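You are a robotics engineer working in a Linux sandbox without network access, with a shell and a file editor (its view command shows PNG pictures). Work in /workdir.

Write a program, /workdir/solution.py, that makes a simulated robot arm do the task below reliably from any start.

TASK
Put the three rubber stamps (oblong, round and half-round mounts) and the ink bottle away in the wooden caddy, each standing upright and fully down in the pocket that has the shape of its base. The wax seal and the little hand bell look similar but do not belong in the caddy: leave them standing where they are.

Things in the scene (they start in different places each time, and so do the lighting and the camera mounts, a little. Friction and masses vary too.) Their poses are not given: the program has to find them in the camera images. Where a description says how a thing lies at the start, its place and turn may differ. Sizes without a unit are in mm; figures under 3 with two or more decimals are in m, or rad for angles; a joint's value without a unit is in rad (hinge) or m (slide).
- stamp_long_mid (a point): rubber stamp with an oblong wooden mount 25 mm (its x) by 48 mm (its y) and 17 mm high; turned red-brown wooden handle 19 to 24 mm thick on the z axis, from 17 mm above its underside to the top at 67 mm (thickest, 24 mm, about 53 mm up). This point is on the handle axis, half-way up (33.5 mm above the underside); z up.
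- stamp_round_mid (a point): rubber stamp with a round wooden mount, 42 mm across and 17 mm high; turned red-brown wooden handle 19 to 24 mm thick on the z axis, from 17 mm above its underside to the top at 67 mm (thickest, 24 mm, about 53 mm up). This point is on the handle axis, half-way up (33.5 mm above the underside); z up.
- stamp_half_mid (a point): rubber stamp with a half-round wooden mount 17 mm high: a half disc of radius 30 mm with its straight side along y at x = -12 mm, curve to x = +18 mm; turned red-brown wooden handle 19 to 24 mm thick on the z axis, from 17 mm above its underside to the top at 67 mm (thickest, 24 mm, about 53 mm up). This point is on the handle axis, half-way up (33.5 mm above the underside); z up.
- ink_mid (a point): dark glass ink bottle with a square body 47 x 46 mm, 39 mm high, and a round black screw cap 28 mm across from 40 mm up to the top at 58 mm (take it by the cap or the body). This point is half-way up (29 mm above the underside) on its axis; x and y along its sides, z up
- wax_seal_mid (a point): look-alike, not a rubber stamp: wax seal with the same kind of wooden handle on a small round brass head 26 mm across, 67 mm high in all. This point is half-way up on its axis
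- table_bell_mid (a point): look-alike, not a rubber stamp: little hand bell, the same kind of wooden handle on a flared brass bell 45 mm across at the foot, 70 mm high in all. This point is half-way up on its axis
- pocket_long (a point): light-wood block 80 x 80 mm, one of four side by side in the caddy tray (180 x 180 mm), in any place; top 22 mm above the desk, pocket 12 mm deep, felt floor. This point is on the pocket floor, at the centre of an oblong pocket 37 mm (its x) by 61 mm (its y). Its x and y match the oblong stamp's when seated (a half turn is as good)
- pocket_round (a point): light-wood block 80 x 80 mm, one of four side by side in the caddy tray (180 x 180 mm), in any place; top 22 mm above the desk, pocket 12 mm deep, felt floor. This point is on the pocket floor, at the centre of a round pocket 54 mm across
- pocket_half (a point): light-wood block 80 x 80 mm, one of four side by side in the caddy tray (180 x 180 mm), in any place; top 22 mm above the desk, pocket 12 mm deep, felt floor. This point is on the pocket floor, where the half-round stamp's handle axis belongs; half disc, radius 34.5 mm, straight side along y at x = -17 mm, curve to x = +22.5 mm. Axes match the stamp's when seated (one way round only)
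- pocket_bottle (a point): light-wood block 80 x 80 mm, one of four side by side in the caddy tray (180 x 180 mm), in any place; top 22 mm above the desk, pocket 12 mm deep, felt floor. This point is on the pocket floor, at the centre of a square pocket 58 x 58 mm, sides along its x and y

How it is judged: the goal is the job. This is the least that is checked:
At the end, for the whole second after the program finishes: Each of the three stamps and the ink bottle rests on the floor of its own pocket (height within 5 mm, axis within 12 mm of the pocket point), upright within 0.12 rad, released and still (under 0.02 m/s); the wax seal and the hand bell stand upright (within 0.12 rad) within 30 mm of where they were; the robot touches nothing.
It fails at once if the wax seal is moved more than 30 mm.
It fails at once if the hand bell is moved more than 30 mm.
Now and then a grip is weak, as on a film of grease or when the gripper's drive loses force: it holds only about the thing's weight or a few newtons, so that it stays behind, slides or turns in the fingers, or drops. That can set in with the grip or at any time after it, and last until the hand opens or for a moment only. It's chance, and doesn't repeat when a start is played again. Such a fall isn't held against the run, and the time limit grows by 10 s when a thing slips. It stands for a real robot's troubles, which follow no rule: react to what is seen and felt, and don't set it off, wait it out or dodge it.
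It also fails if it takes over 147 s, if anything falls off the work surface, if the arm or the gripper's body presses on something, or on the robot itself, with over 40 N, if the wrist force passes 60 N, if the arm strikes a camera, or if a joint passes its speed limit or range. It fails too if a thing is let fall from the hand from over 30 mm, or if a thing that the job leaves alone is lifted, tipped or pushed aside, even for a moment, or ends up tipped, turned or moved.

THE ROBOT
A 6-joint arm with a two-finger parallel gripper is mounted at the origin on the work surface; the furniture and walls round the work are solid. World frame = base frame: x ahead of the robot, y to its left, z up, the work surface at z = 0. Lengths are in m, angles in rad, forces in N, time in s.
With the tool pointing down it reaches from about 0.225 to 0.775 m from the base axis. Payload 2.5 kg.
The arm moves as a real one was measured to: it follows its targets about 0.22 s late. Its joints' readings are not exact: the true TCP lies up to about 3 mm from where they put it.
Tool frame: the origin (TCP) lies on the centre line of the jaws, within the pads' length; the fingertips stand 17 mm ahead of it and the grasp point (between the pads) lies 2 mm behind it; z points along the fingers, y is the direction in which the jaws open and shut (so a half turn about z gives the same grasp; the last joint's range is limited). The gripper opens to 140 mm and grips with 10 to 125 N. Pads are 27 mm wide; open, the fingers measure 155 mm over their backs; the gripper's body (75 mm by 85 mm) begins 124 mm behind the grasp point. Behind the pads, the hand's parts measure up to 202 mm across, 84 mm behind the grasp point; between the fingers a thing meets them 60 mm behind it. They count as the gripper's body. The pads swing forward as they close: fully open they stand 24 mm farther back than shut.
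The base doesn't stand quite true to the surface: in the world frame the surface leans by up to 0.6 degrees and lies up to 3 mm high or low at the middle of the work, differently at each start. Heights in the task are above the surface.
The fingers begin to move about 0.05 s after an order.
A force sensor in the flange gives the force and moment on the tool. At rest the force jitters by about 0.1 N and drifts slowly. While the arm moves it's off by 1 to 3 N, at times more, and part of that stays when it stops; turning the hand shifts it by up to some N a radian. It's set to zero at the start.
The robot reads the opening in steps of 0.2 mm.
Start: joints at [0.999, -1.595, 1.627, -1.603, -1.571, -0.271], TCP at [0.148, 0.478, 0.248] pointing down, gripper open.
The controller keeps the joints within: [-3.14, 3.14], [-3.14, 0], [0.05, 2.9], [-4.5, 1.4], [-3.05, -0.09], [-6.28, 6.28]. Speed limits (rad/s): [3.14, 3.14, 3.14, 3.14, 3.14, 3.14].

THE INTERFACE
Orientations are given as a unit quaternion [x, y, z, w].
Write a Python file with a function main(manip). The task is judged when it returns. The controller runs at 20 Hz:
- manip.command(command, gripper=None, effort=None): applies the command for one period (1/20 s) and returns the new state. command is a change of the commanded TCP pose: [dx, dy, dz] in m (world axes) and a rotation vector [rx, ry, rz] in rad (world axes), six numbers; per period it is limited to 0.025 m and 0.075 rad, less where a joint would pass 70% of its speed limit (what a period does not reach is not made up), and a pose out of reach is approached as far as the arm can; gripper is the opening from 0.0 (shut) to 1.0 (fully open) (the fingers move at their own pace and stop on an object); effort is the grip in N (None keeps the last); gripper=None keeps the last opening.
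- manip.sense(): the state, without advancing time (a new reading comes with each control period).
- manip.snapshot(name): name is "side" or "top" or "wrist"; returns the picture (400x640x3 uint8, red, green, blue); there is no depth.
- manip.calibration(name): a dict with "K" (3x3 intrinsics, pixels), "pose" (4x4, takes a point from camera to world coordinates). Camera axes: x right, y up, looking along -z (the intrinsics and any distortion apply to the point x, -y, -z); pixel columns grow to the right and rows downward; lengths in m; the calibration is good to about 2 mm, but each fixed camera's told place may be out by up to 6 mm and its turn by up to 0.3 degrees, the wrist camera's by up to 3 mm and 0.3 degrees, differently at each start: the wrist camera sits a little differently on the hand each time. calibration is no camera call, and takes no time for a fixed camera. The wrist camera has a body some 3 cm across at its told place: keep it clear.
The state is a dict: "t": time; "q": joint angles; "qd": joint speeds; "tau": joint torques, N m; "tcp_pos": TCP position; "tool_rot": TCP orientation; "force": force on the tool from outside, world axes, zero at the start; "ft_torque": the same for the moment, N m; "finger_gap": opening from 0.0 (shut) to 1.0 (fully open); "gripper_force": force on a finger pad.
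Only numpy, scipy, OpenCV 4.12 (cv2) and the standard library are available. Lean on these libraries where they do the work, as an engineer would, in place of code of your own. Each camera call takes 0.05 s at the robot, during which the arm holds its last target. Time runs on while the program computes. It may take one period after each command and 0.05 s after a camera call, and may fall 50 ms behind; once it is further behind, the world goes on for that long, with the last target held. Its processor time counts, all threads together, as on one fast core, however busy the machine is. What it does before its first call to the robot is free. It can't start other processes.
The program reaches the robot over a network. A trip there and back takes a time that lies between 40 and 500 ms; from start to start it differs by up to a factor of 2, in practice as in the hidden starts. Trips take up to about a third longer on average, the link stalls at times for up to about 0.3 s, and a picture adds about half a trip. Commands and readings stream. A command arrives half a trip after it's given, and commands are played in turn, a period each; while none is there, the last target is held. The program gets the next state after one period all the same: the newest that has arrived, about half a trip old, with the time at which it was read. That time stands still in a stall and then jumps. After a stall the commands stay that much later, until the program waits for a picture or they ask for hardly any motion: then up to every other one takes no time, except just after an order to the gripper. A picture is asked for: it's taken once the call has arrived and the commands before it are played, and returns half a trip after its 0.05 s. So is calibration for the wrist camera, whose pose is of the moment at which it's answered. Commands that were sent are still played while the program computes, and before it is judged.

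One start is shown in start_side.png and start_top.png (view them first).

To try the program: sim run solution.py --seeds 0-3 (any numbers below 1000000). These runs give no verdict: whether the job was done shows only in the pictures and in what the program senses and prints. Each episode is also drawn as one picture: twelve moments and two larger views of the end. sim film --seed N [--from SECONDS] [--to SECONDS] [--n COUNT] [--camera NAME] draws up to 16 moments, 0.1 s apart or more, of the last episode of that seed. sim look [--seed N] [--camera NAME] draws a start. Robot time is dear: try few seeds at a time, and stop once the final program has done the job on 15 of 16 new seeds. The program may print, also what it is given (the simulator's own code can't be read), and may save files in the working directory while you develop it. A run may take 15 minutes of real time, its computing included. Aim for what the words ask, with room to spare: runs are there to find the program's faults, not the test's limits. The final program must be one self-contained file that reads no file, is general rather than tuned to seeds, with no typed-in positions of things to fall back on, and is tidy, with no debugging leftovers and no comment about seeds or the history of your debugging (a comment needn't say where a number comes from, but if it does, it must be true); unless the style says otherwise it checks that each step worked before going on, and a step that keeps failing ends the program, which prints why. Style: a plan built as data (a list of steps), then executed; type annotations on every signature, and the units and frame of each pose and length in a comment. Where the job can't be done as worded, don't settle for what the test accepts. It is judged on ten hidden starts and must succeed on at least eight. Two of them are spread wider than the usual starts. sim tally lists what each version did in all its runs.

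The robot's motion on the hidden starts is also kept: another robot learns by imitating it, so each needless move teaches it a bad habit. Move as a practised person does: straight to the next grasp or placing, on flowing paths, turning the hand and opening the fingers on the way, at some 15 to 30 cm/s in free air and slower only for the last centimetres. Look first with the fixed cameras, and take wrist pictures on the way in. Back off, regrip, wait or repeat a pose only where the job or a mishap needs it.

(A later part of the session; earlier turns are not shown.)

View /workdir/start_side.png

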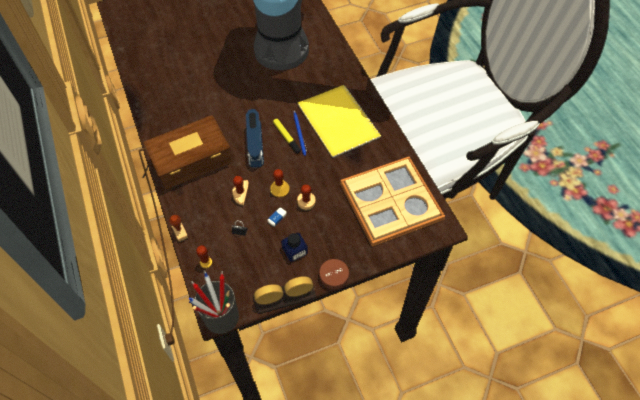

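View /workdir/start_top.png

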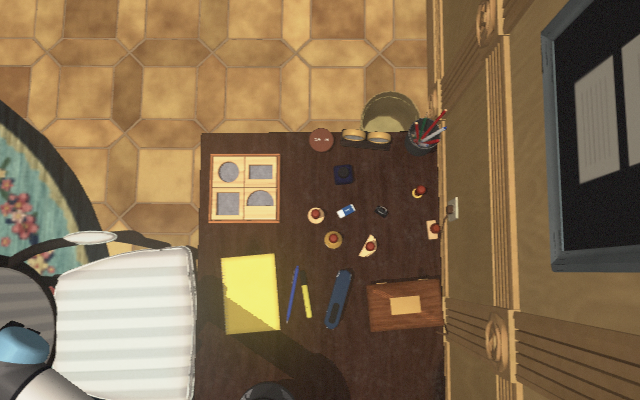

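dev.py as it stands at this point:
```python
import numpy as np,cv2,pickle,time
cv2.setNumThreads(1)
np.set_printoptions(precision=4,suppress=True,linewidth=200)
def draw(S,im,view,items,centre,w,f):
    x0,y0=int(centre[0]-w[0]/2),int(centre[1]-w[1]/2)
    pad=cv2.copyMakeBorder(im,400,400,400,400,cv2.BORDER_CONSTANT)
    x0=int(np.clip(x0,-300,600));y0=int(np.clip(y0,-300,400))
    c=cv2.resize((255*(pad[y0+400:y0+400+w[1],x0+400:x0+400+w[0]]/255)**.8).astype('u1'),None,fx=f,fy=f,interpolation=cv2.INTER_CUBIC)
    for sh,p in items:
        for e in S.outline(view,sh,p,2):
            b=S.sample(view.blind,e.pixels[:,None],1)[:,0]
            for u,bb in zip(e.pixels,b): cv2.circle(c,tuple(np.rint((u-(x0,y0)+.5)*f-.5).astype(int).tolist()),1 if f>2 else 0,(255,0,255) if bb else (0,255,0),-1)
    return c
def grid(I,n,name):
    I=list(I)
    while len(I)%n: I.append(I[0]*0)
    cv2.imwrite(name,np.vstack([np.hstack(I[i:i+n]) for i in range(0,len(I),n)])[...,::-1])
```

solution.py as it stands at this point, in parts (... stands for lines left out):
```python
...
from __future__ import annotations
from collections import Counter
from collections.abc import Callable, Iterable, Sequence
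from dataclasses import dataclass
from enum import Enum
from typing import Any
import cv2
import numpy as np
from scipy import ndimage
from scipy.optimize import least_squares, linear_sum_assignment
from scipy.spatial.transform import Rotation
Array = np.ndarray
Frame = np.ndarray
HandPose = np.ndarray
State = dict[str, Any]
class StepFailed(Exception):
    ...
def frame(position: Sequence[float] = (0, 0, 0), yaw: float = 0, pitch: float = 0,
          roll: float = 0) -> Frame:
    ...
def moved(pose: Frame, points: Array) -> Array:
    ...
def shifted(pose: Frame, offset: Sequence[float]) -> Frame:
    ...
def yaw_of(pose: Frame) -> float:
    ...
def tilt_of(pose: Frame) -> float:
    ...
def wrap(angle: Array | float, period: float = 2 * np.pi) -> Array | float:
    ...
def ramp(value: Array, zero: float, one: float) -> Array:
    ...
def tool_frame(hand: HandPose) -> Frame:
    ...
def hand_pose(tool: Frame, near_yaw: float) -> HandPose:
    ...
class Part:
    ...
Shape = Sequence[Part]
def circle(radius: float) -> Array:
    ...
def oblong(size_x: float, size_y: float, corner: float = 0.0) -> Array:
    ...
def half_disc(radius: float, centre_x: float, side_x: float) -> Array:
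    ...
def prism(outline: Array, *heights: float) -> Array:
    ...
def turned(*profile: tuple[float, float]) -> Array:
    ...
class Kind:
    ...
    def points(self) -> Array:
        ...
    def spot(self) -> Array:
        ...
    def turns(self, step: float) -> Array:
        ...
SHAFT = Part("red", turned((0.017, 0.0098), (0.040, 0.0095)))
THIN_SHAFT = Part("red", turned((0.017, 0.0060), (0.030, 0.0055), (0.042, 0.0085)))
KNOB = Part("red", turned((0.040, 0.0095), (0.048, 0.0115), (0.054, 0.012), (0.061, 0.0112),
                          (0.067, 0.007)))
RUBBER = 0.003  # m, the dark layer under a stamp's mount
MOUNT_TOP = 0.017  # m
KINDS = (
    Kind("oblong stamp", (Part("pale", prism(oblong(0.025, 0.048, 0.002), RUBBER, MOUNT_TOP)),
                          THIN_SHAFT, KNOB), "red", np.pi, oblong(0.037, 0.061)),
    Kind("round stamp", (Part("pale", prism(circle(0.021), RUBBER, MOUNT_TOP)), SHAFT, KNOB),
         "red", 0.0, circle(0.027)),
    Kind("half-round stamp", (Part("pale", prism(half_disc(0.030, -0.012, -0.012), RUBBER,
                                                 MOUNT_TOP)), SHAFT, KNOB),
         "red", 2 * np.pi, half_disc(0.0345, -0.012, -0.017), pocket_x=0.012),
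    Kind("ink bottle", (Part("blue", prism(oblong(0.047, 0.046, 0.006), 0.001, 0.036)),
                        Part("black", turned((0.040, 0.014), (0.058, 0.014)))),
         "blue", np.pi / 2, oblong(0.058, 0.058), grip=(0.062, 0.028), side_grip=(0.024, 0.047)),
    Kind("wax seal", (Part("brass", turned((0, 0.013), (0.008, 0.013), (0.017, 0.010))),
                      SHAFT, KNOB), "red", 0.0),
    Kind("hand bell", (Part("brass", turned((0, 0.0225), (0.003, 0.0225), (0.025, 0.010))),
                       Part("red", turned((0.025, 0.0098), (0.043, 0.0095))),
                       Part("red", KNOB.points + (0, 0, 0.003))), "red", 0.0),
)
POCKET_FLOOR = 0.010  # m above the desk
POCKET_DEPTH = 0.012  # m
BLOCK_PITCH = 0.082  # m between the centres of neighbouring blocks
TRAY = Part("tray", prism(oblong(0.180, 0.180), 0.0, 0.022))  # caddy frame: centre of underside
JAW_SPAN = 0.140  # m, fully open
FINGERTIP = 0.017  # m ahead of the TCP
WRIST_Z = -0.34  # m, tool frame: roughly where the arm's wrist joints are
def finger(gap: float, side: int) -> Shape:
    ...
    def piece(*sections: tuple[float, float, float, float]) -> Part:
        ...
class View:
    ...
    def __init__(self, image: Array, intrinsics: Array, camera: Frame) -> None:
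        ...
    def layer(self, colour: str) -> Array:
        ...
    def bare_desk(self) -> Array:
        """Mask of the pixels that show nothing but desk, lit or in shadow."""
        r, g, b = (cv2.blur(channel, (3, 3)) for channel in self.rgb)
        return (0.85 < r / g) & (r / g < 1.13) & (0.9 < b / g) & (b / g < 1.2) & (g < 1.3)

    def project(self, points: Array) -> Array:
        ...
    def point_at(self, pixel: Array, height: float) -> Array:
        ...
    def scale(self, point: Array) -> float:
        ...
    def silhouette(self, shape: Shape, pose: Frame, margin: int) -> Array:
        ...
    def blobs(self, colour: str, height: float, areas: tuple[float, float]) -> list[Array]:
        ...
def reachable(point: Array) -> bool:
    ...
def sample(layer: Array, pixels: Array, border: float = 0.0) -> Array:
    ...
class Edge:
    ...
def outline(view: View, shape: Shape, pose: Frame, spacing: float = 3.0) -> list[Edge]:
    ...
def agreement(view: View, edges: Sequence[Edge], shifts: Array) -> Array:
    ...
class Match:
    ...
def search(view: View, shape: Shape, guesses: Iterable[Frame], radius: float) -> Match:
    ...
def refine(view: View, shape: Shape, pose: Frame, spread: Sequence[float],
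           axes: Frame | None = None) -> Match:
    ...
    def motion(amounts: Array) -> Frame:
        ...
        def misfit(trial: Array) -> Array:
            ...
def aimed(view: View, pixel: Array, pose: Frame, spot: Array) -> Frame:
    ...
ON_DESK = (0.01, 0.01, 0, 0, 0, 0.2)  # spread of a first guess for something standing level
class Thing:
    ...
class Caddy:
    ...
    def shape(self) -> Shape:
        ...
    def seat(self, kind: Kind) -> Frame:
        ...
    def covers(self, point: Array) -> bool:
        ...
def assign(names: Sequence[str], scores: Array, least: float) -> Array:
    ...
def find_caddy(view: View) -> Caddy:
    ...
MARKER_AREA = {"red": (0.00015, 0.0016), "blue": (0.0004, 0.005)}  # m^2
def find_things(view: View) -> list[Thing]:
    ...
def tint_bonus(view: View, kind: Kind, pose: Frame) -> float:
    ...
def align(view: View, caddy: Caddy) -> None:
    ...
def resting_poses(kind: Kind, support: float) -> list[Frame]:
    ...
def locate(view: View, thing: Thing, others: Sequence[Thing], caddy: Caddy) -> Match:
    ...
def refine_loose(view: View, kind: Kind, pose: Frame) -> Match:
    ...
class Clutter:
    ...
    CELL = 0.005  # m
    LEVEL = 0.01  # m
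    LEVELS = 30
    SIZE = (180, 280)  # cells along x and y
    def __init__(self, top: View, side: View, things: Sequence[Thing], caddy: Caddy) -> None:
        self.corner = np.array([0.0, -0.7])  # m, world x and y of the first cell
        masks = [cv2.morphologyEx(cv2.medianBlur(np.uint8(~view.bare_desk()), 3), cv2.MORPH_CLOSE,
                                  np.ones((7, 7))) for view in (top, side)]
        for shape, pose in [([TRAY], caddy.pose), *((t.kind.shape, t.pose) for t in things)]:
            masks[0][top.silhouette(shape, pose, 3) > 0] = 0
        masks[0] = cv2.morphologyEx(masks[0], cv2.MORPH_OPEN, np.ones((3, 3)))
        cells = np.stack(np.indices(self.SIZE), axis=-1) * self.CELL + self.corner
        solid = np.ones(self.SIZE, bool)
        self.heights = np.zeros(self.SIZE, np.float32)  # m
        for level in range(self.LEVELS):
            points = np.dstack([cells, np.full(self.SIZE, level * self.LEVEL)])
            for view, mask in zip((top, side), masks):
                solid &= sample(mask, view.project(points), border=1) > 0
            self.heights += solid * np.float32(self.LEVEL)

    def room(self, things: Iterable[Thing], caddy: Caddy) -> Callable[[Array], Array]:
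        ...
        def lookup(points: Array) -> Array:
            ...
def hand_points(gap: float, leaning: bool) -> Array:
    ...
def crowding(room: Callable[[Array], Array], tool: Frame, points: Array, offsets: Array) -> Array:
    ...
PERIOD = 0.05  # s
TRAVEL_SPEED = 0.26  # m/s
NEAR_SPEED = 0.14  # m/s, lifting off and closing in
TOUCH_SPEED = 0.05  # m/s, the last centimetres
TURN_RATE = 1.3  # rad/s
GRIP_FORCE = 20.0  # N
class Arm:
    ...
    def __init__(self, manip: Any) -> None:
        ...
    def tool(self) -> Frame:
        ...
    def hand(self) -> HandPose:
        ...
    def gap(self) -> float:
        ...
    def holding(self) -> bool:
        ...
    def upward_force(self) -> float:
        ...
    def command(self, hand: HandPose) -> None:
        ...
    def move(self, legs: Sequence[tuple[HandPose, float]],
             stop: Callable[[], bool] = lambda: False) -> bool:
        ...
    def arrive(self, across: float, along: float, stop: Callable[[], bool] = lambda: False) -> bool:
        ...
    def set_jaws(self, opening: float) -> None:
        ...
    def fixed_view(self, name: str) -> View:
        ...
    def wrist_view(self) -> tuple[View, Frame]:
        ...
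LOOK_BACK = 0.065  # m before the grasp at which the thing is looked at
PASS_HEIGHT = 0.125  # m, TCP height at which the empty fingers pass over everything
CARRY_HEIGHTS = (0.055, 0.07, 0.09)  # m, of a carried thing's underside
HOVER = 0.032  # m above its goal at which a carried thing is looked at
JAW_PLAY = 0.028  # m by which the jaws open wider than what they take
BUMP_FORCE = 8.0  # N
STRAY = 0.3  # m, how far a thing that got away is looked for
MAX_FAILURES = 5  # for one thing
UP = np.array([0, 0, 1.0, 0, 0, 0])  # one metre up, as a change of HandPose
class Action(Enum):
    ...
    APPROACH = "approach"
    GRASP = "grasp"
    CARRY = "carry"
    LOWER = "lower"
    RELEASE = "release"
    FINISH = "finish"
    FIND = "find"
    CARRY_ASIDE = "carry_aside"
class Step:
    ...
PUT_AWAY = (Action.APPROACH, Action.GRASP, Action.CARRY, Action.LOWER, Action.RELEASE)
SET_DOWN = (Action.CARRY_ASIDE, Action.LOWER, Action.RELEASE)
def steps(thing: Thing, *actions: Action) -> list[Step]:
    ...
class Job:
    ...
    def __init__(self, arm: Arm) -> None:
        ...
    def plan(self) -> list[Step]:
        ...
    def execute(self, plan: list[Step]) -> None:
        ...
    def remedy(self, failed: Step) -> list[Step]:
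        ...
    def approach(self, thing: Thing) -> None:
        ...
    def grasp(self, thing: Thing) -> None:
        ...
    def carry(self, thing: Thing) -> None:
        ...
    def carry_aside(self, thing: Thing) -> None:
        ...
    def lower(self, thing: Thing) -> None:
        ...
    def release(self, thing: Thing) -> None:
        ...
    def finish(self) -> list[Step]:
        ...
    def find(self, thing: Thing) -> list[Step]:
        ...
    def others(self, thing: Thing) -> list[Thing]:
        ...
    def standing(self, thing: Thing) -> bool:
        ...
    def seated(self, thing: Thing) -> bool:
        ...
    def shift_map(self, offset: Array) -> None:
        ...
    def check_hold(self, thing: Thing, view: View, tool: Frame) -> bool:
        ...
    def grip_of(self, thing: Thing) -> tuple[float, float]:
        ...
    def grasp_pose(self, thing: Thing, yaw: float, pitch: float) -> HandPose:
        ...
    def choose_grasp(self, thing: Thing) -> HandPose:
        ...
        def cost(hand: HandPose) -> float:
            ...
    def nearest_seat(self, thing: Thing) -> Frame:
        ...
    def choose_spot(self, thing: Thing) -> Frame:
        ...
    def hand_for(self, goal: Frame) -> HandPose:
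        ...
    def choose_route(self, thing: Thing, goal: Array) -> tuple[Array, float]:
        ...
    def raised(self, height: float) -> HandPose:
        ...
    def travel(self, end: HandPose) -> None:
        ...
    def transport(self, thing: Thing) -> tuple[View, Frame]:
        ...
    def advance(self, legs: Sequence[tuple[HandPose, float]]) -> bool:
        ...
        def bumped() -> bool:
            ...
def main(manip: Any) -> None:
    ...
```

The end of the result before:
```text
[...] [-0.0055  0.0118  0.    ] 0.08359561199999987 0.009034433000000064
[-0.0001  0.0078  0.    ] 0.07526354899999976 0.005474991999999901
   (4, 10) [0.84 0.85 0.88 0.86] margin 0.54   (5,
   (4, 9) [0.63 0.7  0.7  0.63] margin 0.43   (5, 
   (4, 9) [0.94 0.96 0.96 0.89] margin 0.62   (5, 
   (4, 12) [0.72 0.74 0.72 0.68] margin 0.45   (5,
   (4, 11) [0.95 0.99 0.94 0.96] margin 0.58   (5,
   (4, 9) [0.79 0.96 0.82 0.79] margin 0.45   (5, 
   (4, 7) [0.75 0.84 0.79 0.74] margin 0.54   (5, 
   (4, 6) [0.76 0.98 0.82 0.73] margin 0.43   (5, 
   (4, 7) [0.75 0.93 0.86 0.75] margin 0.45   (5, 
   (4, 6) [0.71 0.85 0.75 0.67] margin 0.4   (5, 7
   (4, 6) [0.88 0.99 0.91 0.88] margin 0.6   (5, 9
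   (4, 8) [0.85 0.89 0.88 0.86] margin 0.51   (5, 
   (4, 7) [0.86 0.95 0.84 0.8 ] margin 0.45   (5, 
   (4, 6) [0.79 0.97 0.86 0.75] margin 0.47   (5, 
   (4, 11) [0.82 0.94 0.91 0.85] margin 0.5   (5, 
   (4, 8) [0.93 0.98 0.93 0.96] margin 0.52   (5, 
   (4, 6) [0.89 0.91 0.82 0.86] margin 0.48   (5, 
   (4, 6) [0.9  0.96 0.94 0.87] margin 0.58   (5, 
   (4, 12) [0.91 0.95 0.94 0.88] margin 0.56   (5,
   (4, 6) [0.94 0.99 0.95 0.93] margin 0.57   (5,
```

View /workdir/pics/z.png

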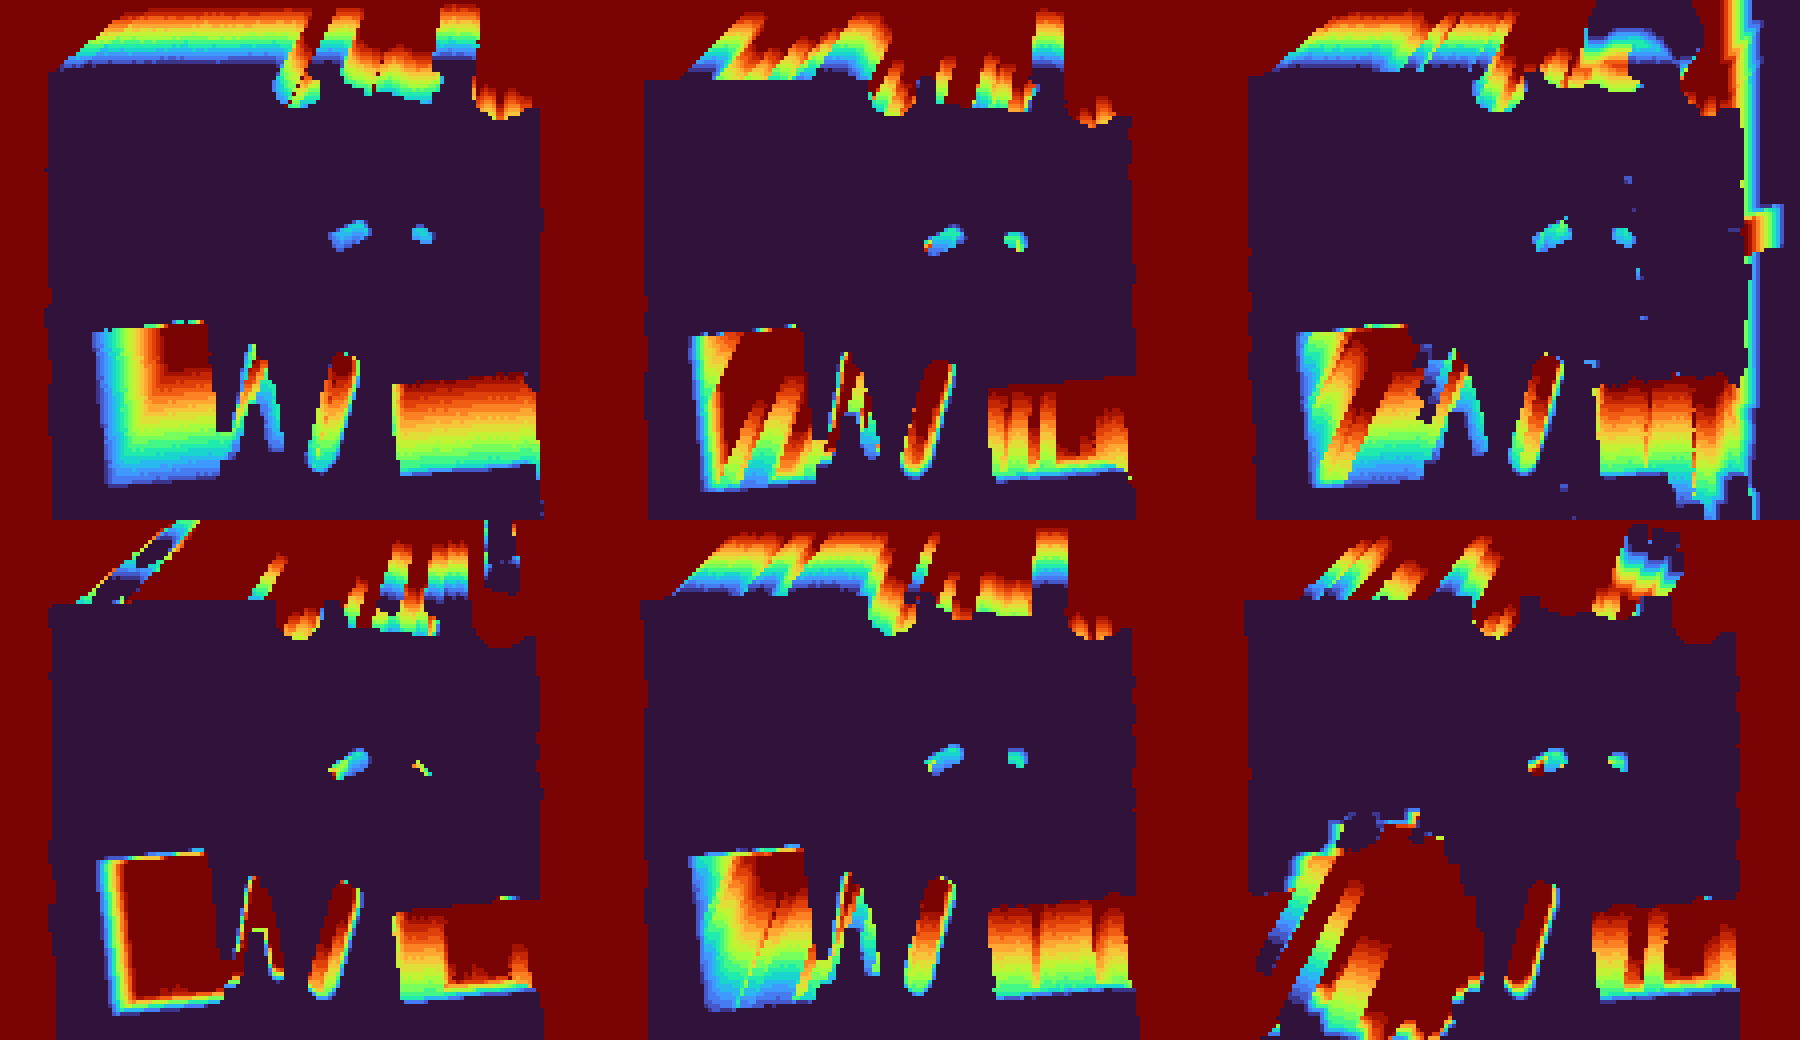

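```bash
cd /workdir; python3 - <<'E'
s=open('solution.py').read()
s=s.replace('''(cv2.blur(channel, (3, 3)) for channel in self.rgb)
        return (0.85 < r / g) & (r / g < 1.13) & (0.9 < b / g) & (b / g < 1.2) & (g < 1.3)''','''(cv2.GaussianBlur(channel, (5, 5), 0) for channel in self.rgb)
        return (0.84 < r / g) & (r / g < 1.15) & (0.87 < b / g) & (b / g < 1.22) & (g < 1.35)''')
s=s.replace('''        masks[0] = cv2.morphologyEx(masks[0], cv2.MORPH_OPEN, np.ones((3, 3)))
''','''        regions, _ = ndimage.label(masks[0] == 0)  # the desk is the largest; others only look like it
        masks[0] = np.uint8(regions != 1 + np.bincount(regions.ravel())[1:].argmax())
''')
open('solution.py','w').write(s)
E
cat > rec_tail.py <<'E'

# ---- development recorder
import pickle as _pk, glob as _gl
_main=main; LOG=dict(cmd=[],pics=[],fits=[],ev=[])
class _M:
    def __init__(s,m): s.m=m
    def command(s,c,g=None,e=None):
        st=s.m.command(c,g,e); LOG['cmd'].append((np.array(c),g,st)); return st
    def sense(s): return s.m.sense()
    def calibration(s,n): return s.m.calibration(n)
    def snapshot(s,n):
        a=s.m.sense(); im=s.m.snapshot(n); LOG['pics'].append(dict(name=n,im=im,before=a,after=s.m.sense(),step=CUR[0])); return im
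CUR=['survey']
_vi=View.__init__
def _init(self,im,K,cam):
    _vi(self,im,K,cam); self.idx=len(LOG['pics'])-1; LOG['pics'][-1].update(K=K,cam=cam)
View.__init__=_init
_rf=refine
def refine(view,shape,pose,spread,axes=None):
    m=_rf(view,shape,pose,spread,axes)
    if CUR[0]!='survey':
        LOG['fits'].append(dict(pic=view.idx,shape=[(p.colour,p.points,p.sunk) for p in shape],guess=pose,pose=m.pose,score=m.score,step=CUR[0],blind=np.packbits(view.blind)))
    return m
def _wrap(name):
    f=getattr(Job,name)
    def g(self,*a):
        CUR[0]=name+' '+(a[0].kind.name if a else ''); t0=self.arm.state['t']; LOG['job']=self
        try: return f(self,*a)
        finally: LOG['ev'].append(dict(step=CUR[0],t0=t0,t1=self.arm.state['t'],pose=a[0].pose if a else None,in_hand=self.in_hand,goal=self.goal,hand=self.arm.hand,target=self.arm.target,st=self.arm.state,seat=self.caddy.seat(a[0].kind) if a else None))
    setattr(Job,name,g)
for _a in Action: _wrap(_a.value)
def main(manip):
    try: _main(_M(manip))
    finally:
        LOG.pop('job',None); _pk.dump(LOG,open(f"data/run_{open('data/tag').read().strip()}.pkl","wb"))
E
cat > go.sh <<'E'
#!/bin/bash
cat solution.py rec_tail.py $EXTRA > rec.py
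for s in "$@"; do echo $s$SUF > data/tag; sim run rec.py --seeds $s | grep -v "^1 run"; done
E
chmod +x go.sh
cat > show.py <<'E'
import sys
from dev import *
import solution as S
np.set_printoptions(precision=1)
def load(tag): return pickle.load(open(f"data/run_{tag}.pkl","rb"))
def view(L,f):
    p=L['pics'][f['pic']];v=S.View(p['im'],p['K'],p['cam']);v.blind=np.unpackbits(f['blind']).reshape(400,640);return p,v
if __name__=="__main__":
  for tag in sys.argv[1:]:
    L=load(tag);I=[];print('==',tag)
    for e in L['ev']:
        s=f"{e['t0']:5.1f}-{e['t1']:5.1f} {e['step']:26s} hand {e['hand'][:3]*1000} {np.degrees(e['hand'][3:])} gap {e['st']['finger_gap']*140:.1f} F {e['st']['gripper_force']:.0f} fz {e['st']['force'][2]:.1f}"
        if e['pose'] is not None: s+=f" | obj {e['pose'][:3,3]*1000} yaw {np.degrees(S.yaw_of(e['pose'])):.0f} tilt {np.degrees(S.tilt_of(e['pose'])):.1f}"
        if e['step'][:5] in('grasp','carry') and e['in_hand'] is not None: s+=f" inhand {e['in_hand'][:3,3]*1000}"
        if e['step'][:5] in('lower','relea'): s+=f" off {(e['pose']-e['goal'])[:3,3]*1000}"
        s+=' sc '+' '.join(f"{f['score']:.2f}" for f in L['fits'] if f['step']==e['step'] and e['t0']<=L['pics'][f['pic']]['before']['t']<=e['t1'])[:60]
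        print(s)
    last={}
    for f in L['fits']:
        k=(f['pic'],f['shape'][0][0]=='tray')
        if k not in last or f['score']>last[k]['score']: last[k]=f
    for f in last.values():
        p,v=view(L,f);sh=[S.Part(*x) for x in f['shape']]
        if sh[0].colour=='tray': c=draw(S,p['im'],v,[(sh,f['pose'])],(320,200),(400,400),1)
        else: c=cv2.resize(draw(S,p['im'],v,[(sh,f['pose'])],v.project(S.moved(f['pose'],(0,0,.03))),(134,134),3),(400,400))
        cv2.putText(c,f['step']+f" {f['score']:.2f}",(5,15),0,.5,(255,255,255));I.append(c)
    if I: grid(I,5,f'pics/fit_{tag}.png')
E
./go.sh 0; python3 show.py 0
```

```text
seed 0: ran (29.55 s, 1.07 s of it while the program computed)
  peaks (forces smoothed over 0.04 s; joint_speed as a share of its limit): {'wrist_N': 41.59, 'joint_speed': 0.32}
  printed:
    10.4 s: half-round stamp is in its pocket
    14.8 s: carry ink bottle: it slipped out of the fingers
    17.6 s: grasp ink bottle: the jaws shut to 47 mm
    21.0 s: grasp ink bottle: the jaws shut to 47 mm
    24.6 s: grasp ink bottle: the jaws shut to 47 mm
    Giving up: grasp ink bottle: the jaws shut to 47 mm (5 failures)
seed 0 drawn, picture: /workdir/pics/film_22_0.png
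== 0
  0.5-  5.0 approach half-round stamp  hand [ 599.4 -148.6  118.9] [72.8 -0.   0. ] gap 51.9 F 0 fz -0.2 | obj [ 596.7 -151.9    3. ] yaw -66 tilt 0.0 sc 0.99
  5.0-  6.7 grasp half-round stamp     hand [ 596.7 -152.    56.3] [72.8  0.  -0. ] gap 22.0 F 19 fz 4.4 | obj [ 597.7 -151.7    4.1] yaw -65 tilt 0.8 inhand [ 0.5  0.9 52.2] sc 1.00
  6.7-  8.6 carry half-round stamp     hand [530.2 -20.2  97.6] [123.6  -0.    0. ] gap 22.6 F 9 fz -1.1 | obj [530.4 -18.8  45.6] yaw -15 tilt 1.7 inhand [ 1.8  1.  52.5] sc 1.00 0.92
  8.6-  9.9 lower half-round stamp     hand [534.  -20.3  65.8] [124.4   0.2  -0.2] gap 22.0 F 23 fz 41.8 | obj [534.  -18.4  13.2] yaw -13 tilt 1.4 off [ 1.5 -0.4  1. ] sc 
  9.9- 10.4 release half-round stamp   hand [533.1 -20.   65.8] [124.4   0.1  -0.1] gap 50.1 F 0 fz 0.3 | obj [532.3 -17.1  12.2] yaw -21 tilt 1.7 off [-0.3  0.9 -0. ] sc 0.82
 10.4- 12.5 approach ink bottle        hand [ 428.1 -242.3  130.2] [114.4  -0.    0. ] gap 56.0 F 0 fz 0.0 | obj [ 431.5 -243.9   -4.5] yaw 5 tilt 0.0 sc 0.98
 12.5- 14.2 grasp ink bottle           hand [ 432.8 -244.5   59.2] [114.4   0.2  -0.2] gap 25.7 F 32 fz 20.9 | obj [ 433.3 -244.8   -5.1] yaw 8 tilt 0.1 inhand [-0.6  0.4 63.9] sc 0.98
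 14.2- 14.8 carry ink bottle           hand [ 431.7 -244.1   83.2] [114.4   0.   -0. ] gap 3.7 F 0 fz -1.1 | obj [ 432.3 -244.5   19.3] yaw 8 tilt 0.3 inhand [-0.6  0.4 63.9] sc 
 14.8- 15.3 find ink bottle            hand [ 431.6 -244.   125.4] [114.4   0.   -0. ] gap 56.0 F 0 fz -0.5 | obj [ 430.9 -243.1   -6.2] yaw -6 tilt 0.0 sc 0.98 0.96 0.98 0.97
 15.3- 15.9 approach ink bottle        hand [ 431.1 -243.3  124.7] [114.4   0.   -0. ] gap 56.0 F 0 fz -0.3 | obj [ 431.2 -243.3   -8.8] yaw -6 tilt 0.0 sc 0.97
 15.9- 17.6 grasp ink bottle           hand [ 431.4 -243.4   53.6] [114.4   0.   -0. ] gap 47.4 F 15 fz 7.9 | obj [ 431.2 -243.3   -8.8] yaw -6 tilt 0.0 sc 
 17.6- 18.8 find ink bottle            hand [ 431.4 -243.4  122.5] [114.4   0.   -0. ] gap 56.0 F 0 fz -0.2 | obj [ 430.8 -243.4   -6.3] yaw -6 tilt 0.0 sc 0.97 0.95 0.79 0.52
 18.8- 19.3 approach ink bottle        hand [ 431.  -243.4  124.2] [114.4   0.   -0. ] gap 56.0 F 0 fz -1.0 | obj [ 431.1 -243.7   -8.9] yaw -6 tilt 0.0 sc 0.97
 19.3- 21.0 grasp ink bottle           hand [ 431.3 -243.7   53.5] [114.4   0.   -0. ] gap 47.4 F 16 fz 7.6 | obj [ 431.1 -243.7   -8.9] yaw -6 tilt 0.0 sc 
 21.0- 22.1 find ink bottle            hand [ 431.2 -243.8  121.9] [114.4   0.   -0. ] gap 56.0 F 0 fz -0.6 | obj [ 430.6 -243.7   -6.7] yaw -5 tilt 0.0 sc 0.97 0.94 0.51 0.80
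 22.1- 22.7 approach ink bottle        hand [ 430.8 -243.7  124.4] [114.4   0.   -0. ] gap 56.0 F 0 fz -0.1 | obj [ 431. -244.   -9.] yaw -5 tilt 0.0 sc 0.97
 22.7- 24.6 grasp ink bottle           hand [ 431.1 -244.1   53.5] [114.4   0.   -0. ] gap 47.4 F 16 fz 8.2 | obj [ 431. -244.   -9.] yaw -5 tilt 0.0 sc 
 24.6- 25.8 find ink bottle            hand [ 431.1 -244.1  122.3] [114.4   0.   -0. ] gap 56.0 F 0 fz 0.4 | obj [ 430.6 -244.    -6.4] yaw -4 tilt 0.0 sc 0.97 0.95 0.62 0.81
 25.8- 26.4 approach ink bottle        hand [ 430.7 -244.1  124.1] [114.4   0.   -0. ] gap 56.0 F 0 fz -0.5 | obj [ 430.8 -244.3   -9.1] yaw -4 tilt 0.0 sc 0.97
 26.4- 28.2 grasp ink bottle           hand [ 431.  -244.4   53.4] [114.4   0.   -0. ] gap 47.3 F 17 fz 9.6 | obj [ 430.8 -244.3   -9.1] yaw -4 tilt 0.0 sc
```

View /workdir/pics/fit_0.png

```bash
cd /workdir; cat > trace.py <<'E'
import sys
from show import *
L=load(sys.argv[1]);a,b=map(float,sys.argv[2:4]);z=L['pics'][0]['before']['tcp_pos'].copy()
for c,g,s in L['cmd']:
    z=z+c[:3]
    if a<=s['t']<=b: print(f"{s['t']:.2f} cmd {z*1000} pos {s['tcp_pos']*1000} g {g*140:.0f} gap {s['finger_gap']*140:.1f} F {s['gripper_force']:.1f} f {s['force']}")
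E
python3 trace.py 0 6 10.5; echo;  python3 trace.py 0 13.2 15
```

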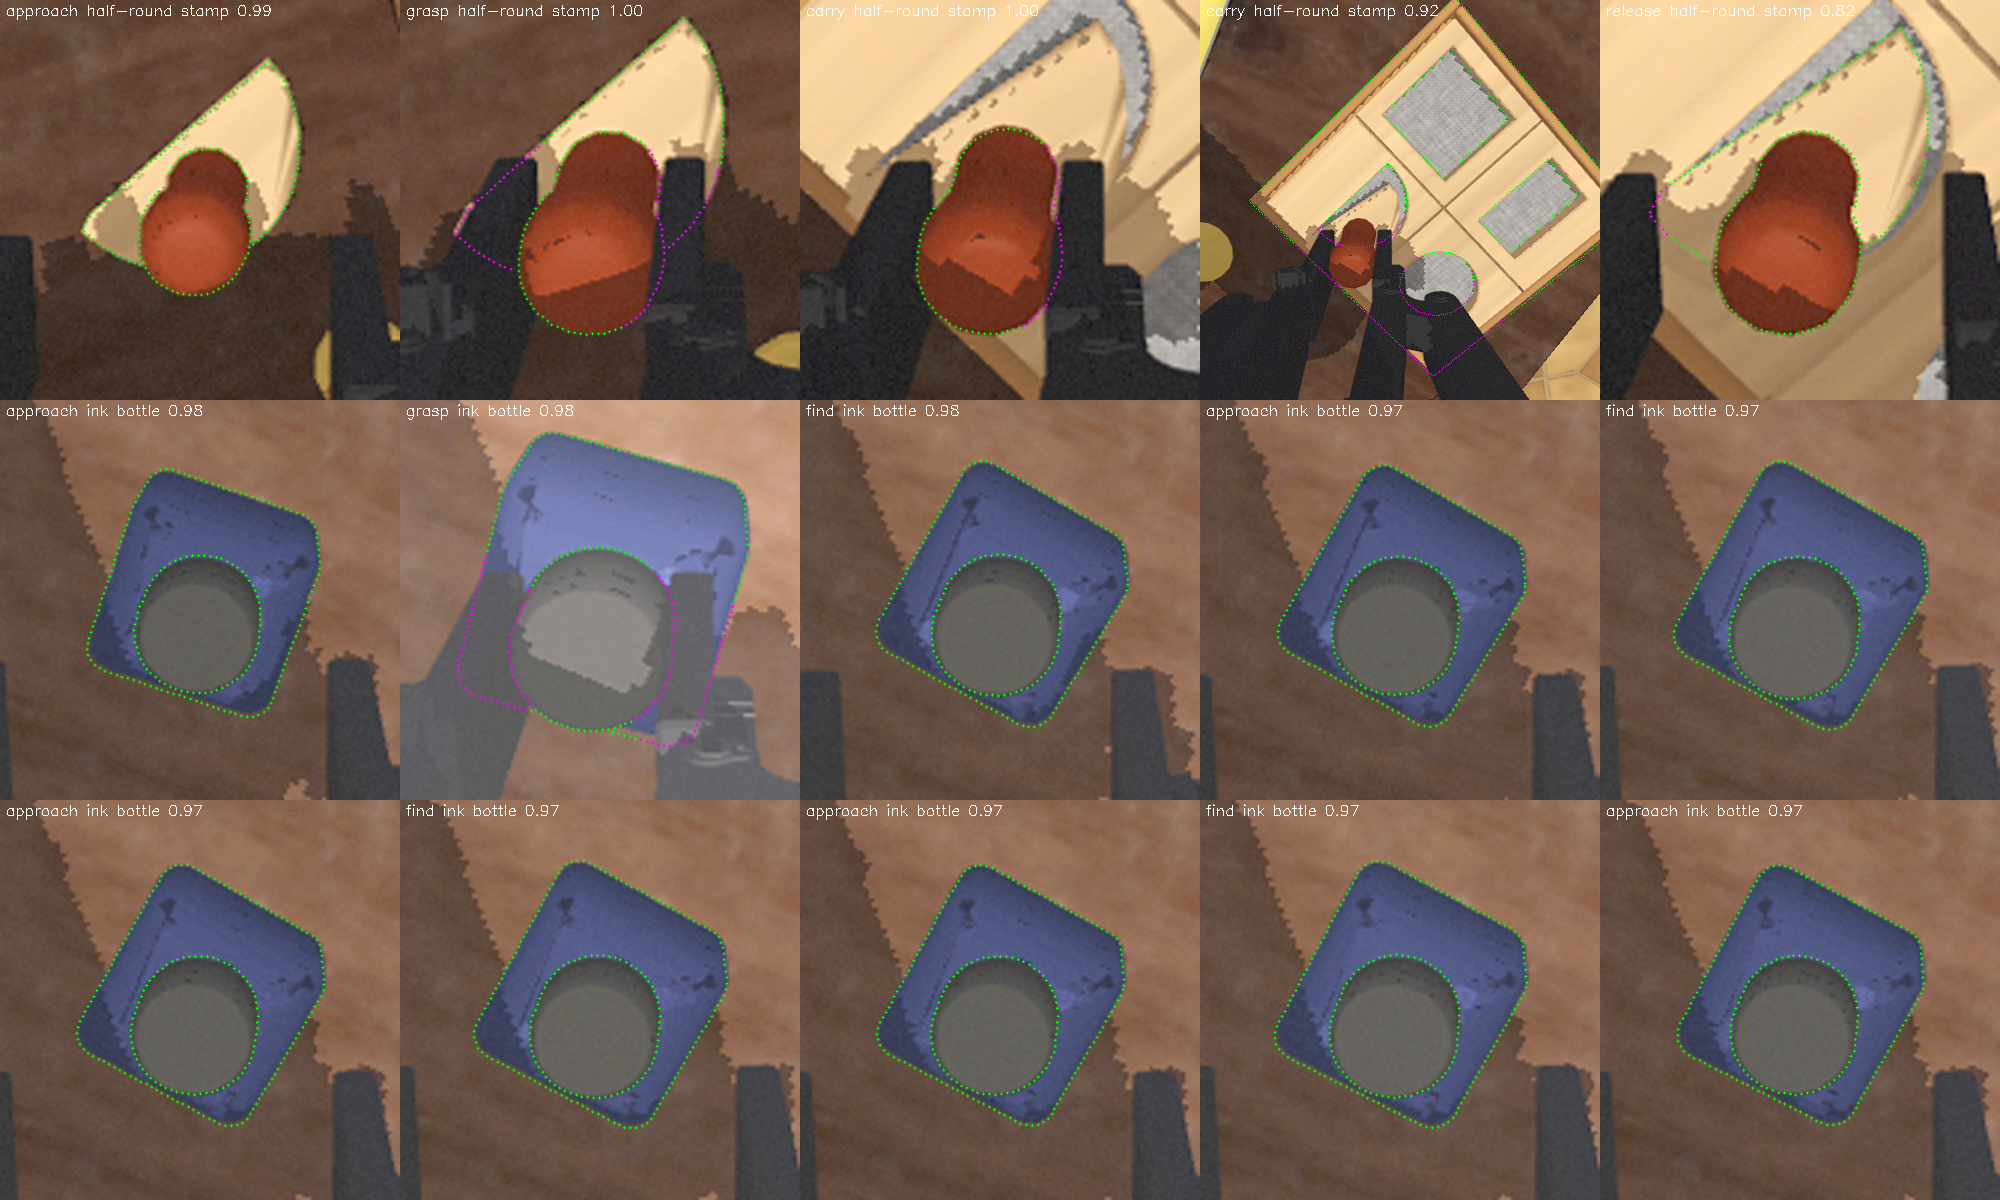

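```text
6.00 cmd [ 596.7 -151.9   56. ] pos [ 596.9 -151.9   66.7] g 52 gap 51.9 F 0.0 f [0.5 0.8 0. ]
6.06 cmd [ 596.7 -151.9   56. ] pos [ 596.8 -151.9   63.2] g 52 gap 51.9 F 0.0 f [ 0.   0.4 -0.3]
6.11 cmd [ 596.7 -151.9   56. ] pos [ 596.8 -151.9   61. ] g 52 gap 51.9 F 0.0 f [-0.2  0.4 -0.3]
6.16 cmd [ 596.7 -151.9   56. ] pos [ 596.7 -151.9   59.3] g 52 gap 51.9 F 0.0 f [-0.3  0.4 -0.2]
6.20 cmd [ 596.7 -151.9   56. ] pos [ 596.7 -151.9   58.3] g 52 gap 51.9 F 0.0 f [0.2 0.1 0.1]
6.24 cmd [ 596.7 -151.9   56. ] pos [ 596.7 -151.9   57.6] g 0 gap 51.9 F 0.0 f [-0.3  0.2 -0.3]
6.30 cmd [ 596.7 -151.9   56. ] pos [ 596.7 -151.9   57. ] g 0 gap 51.9 F 0.0 f [-0.2  0.1 -0.2]
6.35 cmd [ 596.7 -151.9   56. ] pos [ 596.7 -151.9   56.6] g 0 gap 51.9 F 0.0 f [0.1 0.4 0.2]
6.41 cmd [ 596.7 -151.9   56. ] pos [ 596.7 -151.9   56.4] g 0 gap 46.0 F 0.0 f [ 0.1  0.2 -0. ]
6.46 cmd [ 596.7 -151.9   56. ] pos [ 596.7 -151.9   56.3] g 0 gap 33.8 F 0.0 f [-0.   0.1 -0.1]
6.72 cmd [ 596.7 -151.9   57. ] pos [ 596.7 -152.    56.3] g 0 gap 22.0 F 19.4 f [-2.5  0.7  4.3]
6.76 cmd [ 596.7 -151.9   59. ] pos [ 596.7 -152.    56.3] g 0 gap 22.0 F 19.4 f [-2.3  0.9  4.5]
6.80 cmd [ 596.7 -151.9   62. ] pos [ 596.7 -152.    56.3] g 0 gap 22.0 F 19.4 f [-2.3  1.   4.6]
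6.88 cmd [ 596.7 -151.9   66. ] pos [ 596.7 -151.9   56.3] g 0 gap 22.0 F 19.4 f [-1.6  0.6  2.1]
6.92 cmd [ 596.7 -151.9   71. ] pos [ 596.6 -151.9   56.4] g 0 gap 22.0 F 19.5 f [-0.3  0.3 -0.7]
6.96 cmd [ 596.7 -151.9   77. ] pos [ 596.6 -151.9   56.7] g 0 gap 22.0 F 19.5 f [-0.3  0.2 -0.8]
7.02 cmd [ 596.7 -151.9   84. ] pos [ 596.6 -151.9   57.8] g 0 gap 22.0 F 19.5 f [-0.3  0.1 -1.4]
7.08 cmd [ 596.5 -151.6   90.8] pos [ 596.6 -151.9   59.8] g 0 gap 22.6 F 11.0 f [-0.3  0.3 -1.1]
7.12 cmd [ 595.6 -149.8   96.5] pos [ 596.6 -151.9   62.5] g 0 gap 22.6 F 10.2 f [-0.6  0.4 -0.8]
7.15 cmd [ 594.1 -146.7  101.2] pos [ 596.6 -151.9   64.1] g 0 gap 22.6 F 10.2 f [-0.2  0.3 -0.9]
7.22 cmd [ 591.8 -142.2  105. ] pos [ 596.6 -151.9   70.5] g 0 gap 22.6 F 10.1 f [-0.   0.2 -1.7]
7.26 cmd [ 588.8 -136.4  107.7] pos [ 596.6 -151.8   73.8] g 0 gap 22.6 F 10.1 f [-0.3  0.4 -1.8]
7.32 cmd [ 585.2 -129.1  109.5] pos [ 596.5 -151.5   80.2] g 0 gap 22.6 F 10.1 f [ 0.2 -0.2 -1.1]
7.37 cmd [ 580.8 -120.5  110.2] pos [ 596.1 -150.7   85.8] g 0 gap 22.6 F 10.1 f [ 0.2 -0.1 -0.7]
7.42 cmd [ 576.  -110.8  110.2] pos [ 595.3 -149.    91. ] g 0 gap 22.6 F 10.1 f [-0.9 -0.6 -0.8]
7.46 cmd [ 571.1 -101.2  110.2] pos [ 594.2 -146.8   95. ] g 0 gap 22.6 F 10.1 f [-0.3  0.3 -0.5]
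7.52 cmd [566.2 -91.5 110.2] pos [ 592.2 -142.7   99.7] g 0 gap 22.6 F 10.1 f [-0.1 -0.5 -0.6]
7.58 cmd [561.3 -81.9 110.2] pos [ 589.4 -137.   103.3] g 0 gap 22.6 F 10.1 f [-0.2 -0.4 -1.4]
7.62 cmd [556.5 -72.2 110.2] pos [ 586.3 -130.8  105.6] g 0 gap 22.6 F 10.1 f [-1.5 -0.4 -1.5]
7.67 cmd [551.6 -62.6 110.2] pos [ 583.3 -124.8  107. ] g 0 gap 22.6 F 10.1 f [-2.2 -0.  -1.4]
7.71 cmd [546.7 -52.9 110.2] pos [ 580.1 -118.2  108. ] g 0 gap 22.6 F 10.1 f [-2.3  0.4 -0.9]
7.77 cmd [542.2 -44.1 109.6] pos [ 575.1 -108.3  109. ] g 0 gap 22.6 F 10.1 f [-3.   0.2 -0.7]
7.83 cmd [538.4 -36.6 108.1] pos [569.9 -97.8 109.5] g 0 gap 22.6 F 10.1 f [-3.3  0.5 -1.1]
7.88 cmd [535.4 -30.5 106.2] pos [565.3 -88.6 109.9] g 0 gap 22.6 F 10.1 f [-3.8  0.5 -0.1]
7.92 cmd [533.  -25.7 104.4] pos [561.4 -80.8 110. ] g 0 gap 22.6 F 10.1 f [-4.8  1.4 -0. ]
7.95 cmd [531.3 -22.4 102.5] pos [558.3 -74.5 110.1] g 0 gap 22.6 F 10.1 f [-5.5 -0.   0.1]
8.02 cmd [530.3 -20.4 100.6] pos [552.2 -62.3 109.9] g 0 gap 22.6 F 10.1 f [-5.9 -1.1 -0.6]
8.07 cmd [530.  -19.8  98.8] pos [547.9 -53.8 109.3] g 0 gap 22.6 F 10.1 f [-7.   0.2 -0.5]
8.12 cmd [530.  -19.8  97.5] pos [543.3 -44.9 108.1] g 0 gap 22.6 F 10.0 f [-7.6 -0.4 -0.1]
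8.18 cmd [530.  -19.8  97.2] pos [539.9 -38.4 106.8] g 0 gap 22.6 F 9.7 f [-7.9 -0.3 -0.4]
8.22 cmd [530.  -19.8  97.2] pos [537.1 -33.  105.3] g 0 gap 22.6 F 9.4 f [-8.2 -0.7  0.2]
8.28 cmd [530.  -19.8  97.2] pos [534.9 -28.8 103.7] g 0 gap 22.6 F 9.4 f [-7.5 -1.  -0.4]
8.32 cmd [530.  -19.8  97.2] pos [533.3 -25.8 102. ] g 0 gap 22.6 F 9.4 f [-7.9 -2.8 -0. ]
8.37 cmd [530.  -19.8  97.2] pos [532.3 -24.1 100.8] g 0 gap 22.6 F 9.4 f [-8.  -2.4 -1.1]
8.41 cmd [530.  -19.8  97.2] pos [531.6 -22.8  99.8] g 0 gap 22.6 F 9.4 f [-8.3 -1.8 -0.6]
8.70 cmd [530.1 -19.8  96.7] pos [530.1 -20.   97.4] g 0 gap 22.6 F 9.3 f [-7.9 -2.2 -0.6]
8.74 cmd [530.3 -19.8  95.8] pos [530.  -20.   97.3] g 0 gap 22.6 F 9.3 f [-8.  -2.3 -0.5]
8.79 cmd [530.6 -19.9  94.3] pos [530.  -19.9  97.3] g 0 gap 22.6 F 9.3 f [-7.8 -2.2 -0.6]
8.85 cmd [531.  -19.9  92.4] pos [530.  -19.9  97.2] g 0 gap 22.6 F 9.3 f [-7.9 -2.  -0.6]
8.89 cmd [531.4 -19.9  90.1] pos [530.  -19.9  97.1] g 0 gap 22.6 F 9.9 f [-8.1 -2.1 -0.4]
8.93 cmd [531.8 -19.9  87.5] pos [530.1 -19.9  96.8] g 0 gap 22.6 F 9.9 f [-8.5 -2.2 -0.5]
8.98 cmd [532.2 -20.   84.5] pos [530.2 -19.9  96.2] g 0 gap 22.6 F 9.9 f [-8.3 -2.5  0.1]
9.04 cmd [532.5 -20.   81.7] pos [530.5 -19.9  95.2] g 0 gap 22.6 F 9.9 f [-8.5 -2.4 -0.2]
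9.09 cmd [532.7 -20.   79. ] pos [530.7 -19.9  93.9] g 0 gap 22.6 F 9.9 f [-8.8 -2.3 -0. ]
9.15 cmd [532.7 -20.   76.4] pos [531.1 -19.9  92. ] g 0 gap 22.6 F 9.9 f [-7.9 -1.9 -0.1]
9.19 cmd [532.7 -20.   73.9] pos [531.3 -19.9  90.3] g 0 gap 22.6 F 9.9 f [-8.1 -2.8  0.1]
9.24 cmd [532.7 -20.   71.4] pos [531.7 -19.9  88.1] g 0 gap 22.6 F 9.9 f [-8.3 -1.9 -0.3]
9.30 cmd [532.7 -20.   69.1] pos [532.  -20.   85.3] g 0 gap 22.6 F 9.9 f [-8.  -2.2 -0.5]
9.34 cmd [532.7 -20.   67.1] pos [532.2 -20.   83.3] g 0 gap 22.6 F 9.9 f [-7.4 -1.7 -0.5]
9.38 cmd [532.7 -20.   65.5] pos [532.3 -20.   81.4] g 0 gap 22.6 F 9.9 f [-7.9 -1.8 -0.7]
9.43 cmd [532.7 -20.   64.3] pos [532.4 -20.   78.9] g 0 gap 22.6 F 9.9 f [-8.5 -2.  -0.3]
9.45 cmd [532.7 -20.   63.4] pos [532.5 -20.   78.1] g 0 gap 22.6 F 9.9 f [-8.3 -2.  -0.3]
9.54 cmd [532.7 -20.   62.9] pos [532.6 -20.   73.8] g 0 gap 22.6 F 9.9 f [-8.  -2.2 -1. ]
9.58 cmd [532.7 -20.   62.7] pos [532.7 -20.   72. ] g 0 gap 22.6 F 9.9 f [-8.3 -2.1 -0.3]
9.64 cmd [532.7 -20.   62.7] pos [532.7 -20.   69.6] g 0 gap 22.6 F 9.9 f [-7.6 -2.8 -0.3]
9.69 cmd [532.7 -20.   62.7] pos [532.7 -20.   67.9] g 0 gap 22.6 F 10.0 f [-8.1 -2.   0.8]
9.74 cmd [532.7 -20.   62.7] pos [532.7 -20.   66.4] g 0 gap 22.6 F 10.2 f [-8.5 -1.8  0.8]
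9.79 cmd [532.7 -20.   62.7] pos [533.1 -20.   66. ] g 0 gap 22.0 F 21.9 f [-15.6   0.3  26.7]
9.84 cmd [532.9 -20.   63.8] pos [533.5 -20.1  65.9] g 0 gap 22.0 F 22.5 f [-17.3   0.4  34.3]
9.90 cmd [533.  -20.   64.9] pos [533.8 -20.2  65.8] g 0 gap 22.0 F 22.9 f [-18.5   0.7  38.4]
9.95 cmd [533.1 -20.   66. ] pos [534.  -20.3  65.8] g 0 gap 22.0 F 23.1 f [-19.2   0.4  41.8]
9.98 cmd [533.1 -20.   66. ] pos [534.1 -20.3  65.7] g 50 gap 22.0 F 23.1 f [-18.3   0.7  40.4]
10.05 cmd [533.1 -20.   66. ] pos [534.1 -20.3  65.8] g 50 gap 22.0 F 22.9 f [-18.2   0.1  38.2]
10.10 cmd [533.1 -20.   66. ] pos [534.  -20.3  65.9] g 50 gap 22.0 F 22.4 f [-16.5  -0.1  32. ]
10.14 cmd [533.1 -20.   66. ] pos [533.9 -20.2  65.9] g 50 gap 24.3 F 0.0 f [-7.2 -2.1  2. ]
10.18 cmd [533.1 -20.   66. ] pos [533.4 -20.1  65.3] g 50 gap 31.9 F 0.0 f [-8.2 -2.1 -0.4]
10.47 cmd [533.1 -20.   67.5] pos [533.1 -20.   65.8] g 56 gap 50.1 F 0.0 f [-8.  -2.4  0. ]

13.23 cmd [ 431.5 -243.9   65.3] pos [ 430.4 -243.7  100.2] g 56 gap 56.0 F 0.0 f [-6.8 -1.  -0.1]
13.28 cmd [ 431.5 -243.9   62.3] pos [ 430.7 -243.8   94.6] g 56 gap 56.0 F 0.0 f [-7.  -1.6 -0.3]
13.32 cmd [ 431.5 -243.9   60. ] pos [ 431.  -243.9   89.8] g 56 gap 56.0 F 0.0 f [-7.  -1.6  0.2]
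13.37 cmd [ 431.5 -243.9   58.5] pos [ 431.1 -243.9   85.3] g 56 gap 56.0 F 0.0 f [-6.7 -0.8 -0.2]
13.43 cmd [ 431.5 -243.9   57.6] pos [ 431.3 -244.    79.3] g 56 gap 56.0 F 0.0 f [-6.8 -0.3  0.2]
13.48 cmd [ 431.5 -243.9   57.5] pos [ 431.4 -244.    73.9] g 56 gap 56.0 F 0.0 f [-7.5 -0.6 -0.1]
13.54 cmd [ 431.5 -243.9   57.5] pos [ 431.4 -243.9   69.4] g 56 gap 56.0 F 0.0 f [-6.8 -0.4 -0.5]
13.58 cmd [ 431.5 -243.9   57.5] pos [ 431.4 -243.9   66.6] g 56 gap 56.0 F 0.0 f [-6.5 -1.4 -0.2]
13.64 cmd [ 431.5 -243.9   57.5] pos [ 431.5 -243.9   63.5] g 56 gap 56.0 F 0.0 f [-7.  -1.8 -0.8]
13.69 cmd [ 431.5 -243.9   57.5] pos [ 431.5 -243.9   61.6] g 56 gap 56.0 F 0.0 f [-6.5 -0.8  0.2]
13.74 cmd [ 431.5 -243.9   57.5] pos [ 431.4 -243.9   60.2] g 56 gap 56.0 F 0.0 f [-6.4 -1.1 -0.1]
13.78 cmd [ 431.5 -243.9   57.5] pos [ 431.4 -243.9   59.4] g 0 gap 56.0 F 0.0 f [-6.5 -0.8  0.1]
13.84 cmd [ 431.5 -243.9   57.5] pos [ 431.5 -243.9   58.6] g 0 gap 56.0 F 0.0 f [-6.8 -1.1  0.1]
13.89 cmd [ 431.5 -243.9   57.5] pos [ 431.5 -243.9   58.2] g 0 gap 56.0 F 0.0 f [-6.7 -0.5  0.1]
13.93 cmd [ 431.5 -243.9   57.5] pos [ 431.5 -243.9   58. ] g 0 gap 53.6 F 0.0 f [-6.9 -1.   0.5]
13.99 cmd [ 431.5 -243.9   57.5] pos [ 431.5 -243.9   57.8] g 0 gap 38.0 F 10.8 f [-7.5  0.5  6.9]
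14.25 cmd [ 431.5 -243.9   58.5] pos [ 432.8 -244.6   59.1] g 0 gap 25.7 F 32.7 f [-5.8  2.5 22.8]
14.30 cmd [ 431.5 -243.9   60.5] pos [ 432.8 -244.6   59.1] g 0 gap 26.5 F 21.2 f [-4.6  1.5 19.4]
14.35 cmd [ 431.5 -243.9   63.5] pos [ 432.8 -244.6   59.1] g 0 gap 26.8 F 18.2 f [-4.6  1.2 20. ]
14.38 cmd [ 431.5 -243.9   67.5] pos [ 432.8 -244.6   59.1] g 0 gap 26.8 F 17.5 f [-4.6  1.2 19.7]
14.44 cmd [ 431.5 -243.9   72.5] pos [ 432.8 -244.5   59.1] g 0 gap 27.0 F 13.1 f [-2.5 -0.5 11.8]
14.48 cmd [ 431.5 -243.9   78.5] pos [ 432.5 -244.4   59.3] g 0 gap 27.0 F 9.2 f [-4.9 -1.   5.3]
14.54 cmd [ 431.5 -243.9   85.5] pos [ 431.7 -244.    59.8] g 0 gap 26.8 F 5.9 f [-7.1 -1.3 -1.6]
14.59 cmd [ 431.5 -243.9   92.5] pos [ 431.4 -243.8   61.4] g 0 gap 26.8 F 5.7 f [-6.8 -1.  -2. ]
14.65 cmd [ 431.5 -243.9   99.5] pos [ 431.4 -243.8   64.5] g 0 gap 26.0 F 11.4 f [-6.7 -1.  -1.6]
14.69 cmd [ 431.5 -243.9  106.5] pos [ 431.4 -243.8   67.5] g 0 gap 25.3 F 15.2 f [-6.8 -0.6 -1.7]
14.75 cmd [ 431.5 -243.9  113.5] pos [ 431.4 -243.9   72.8] g 0 gap 24.6 F 16.0 f [-7.  -1.4 -1.6]
14.79 cmd [ 431.5 -243.9  120.5] pos [ 431.5 -243.9   77.2] g 0 gap 22.8 F 14.7 f [-8.3  0.4 10.2]
14.84 cmd [ 431.5 -243.9  127.5] pos [ 431.7 -244.1   83.2] g 0 gap 3.7 F 0.0 f [-7.5 -0.8 -1.1]
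14.90 cmd [ 431.5 -243.9  127.5] pos [ 431.7 -244.1   90.4] g 56 gap 0.0 F 0.0 f [-7.4 -1.4 -1. ]
14.95 cmd [ 431.5 -243.9  127.5] pos [ 431.7 -244.1   96.8] g 56 gap 0.0 F 0.0 f [-7.3 -1.1 -0.7]
15.00 cmd [ 431.5 -243.9  127.5] pos [ 431.7 -244.1  103.5] g 56 gap 0.0 F 0.0 f [-7.3 -1.3 -1.1]
```

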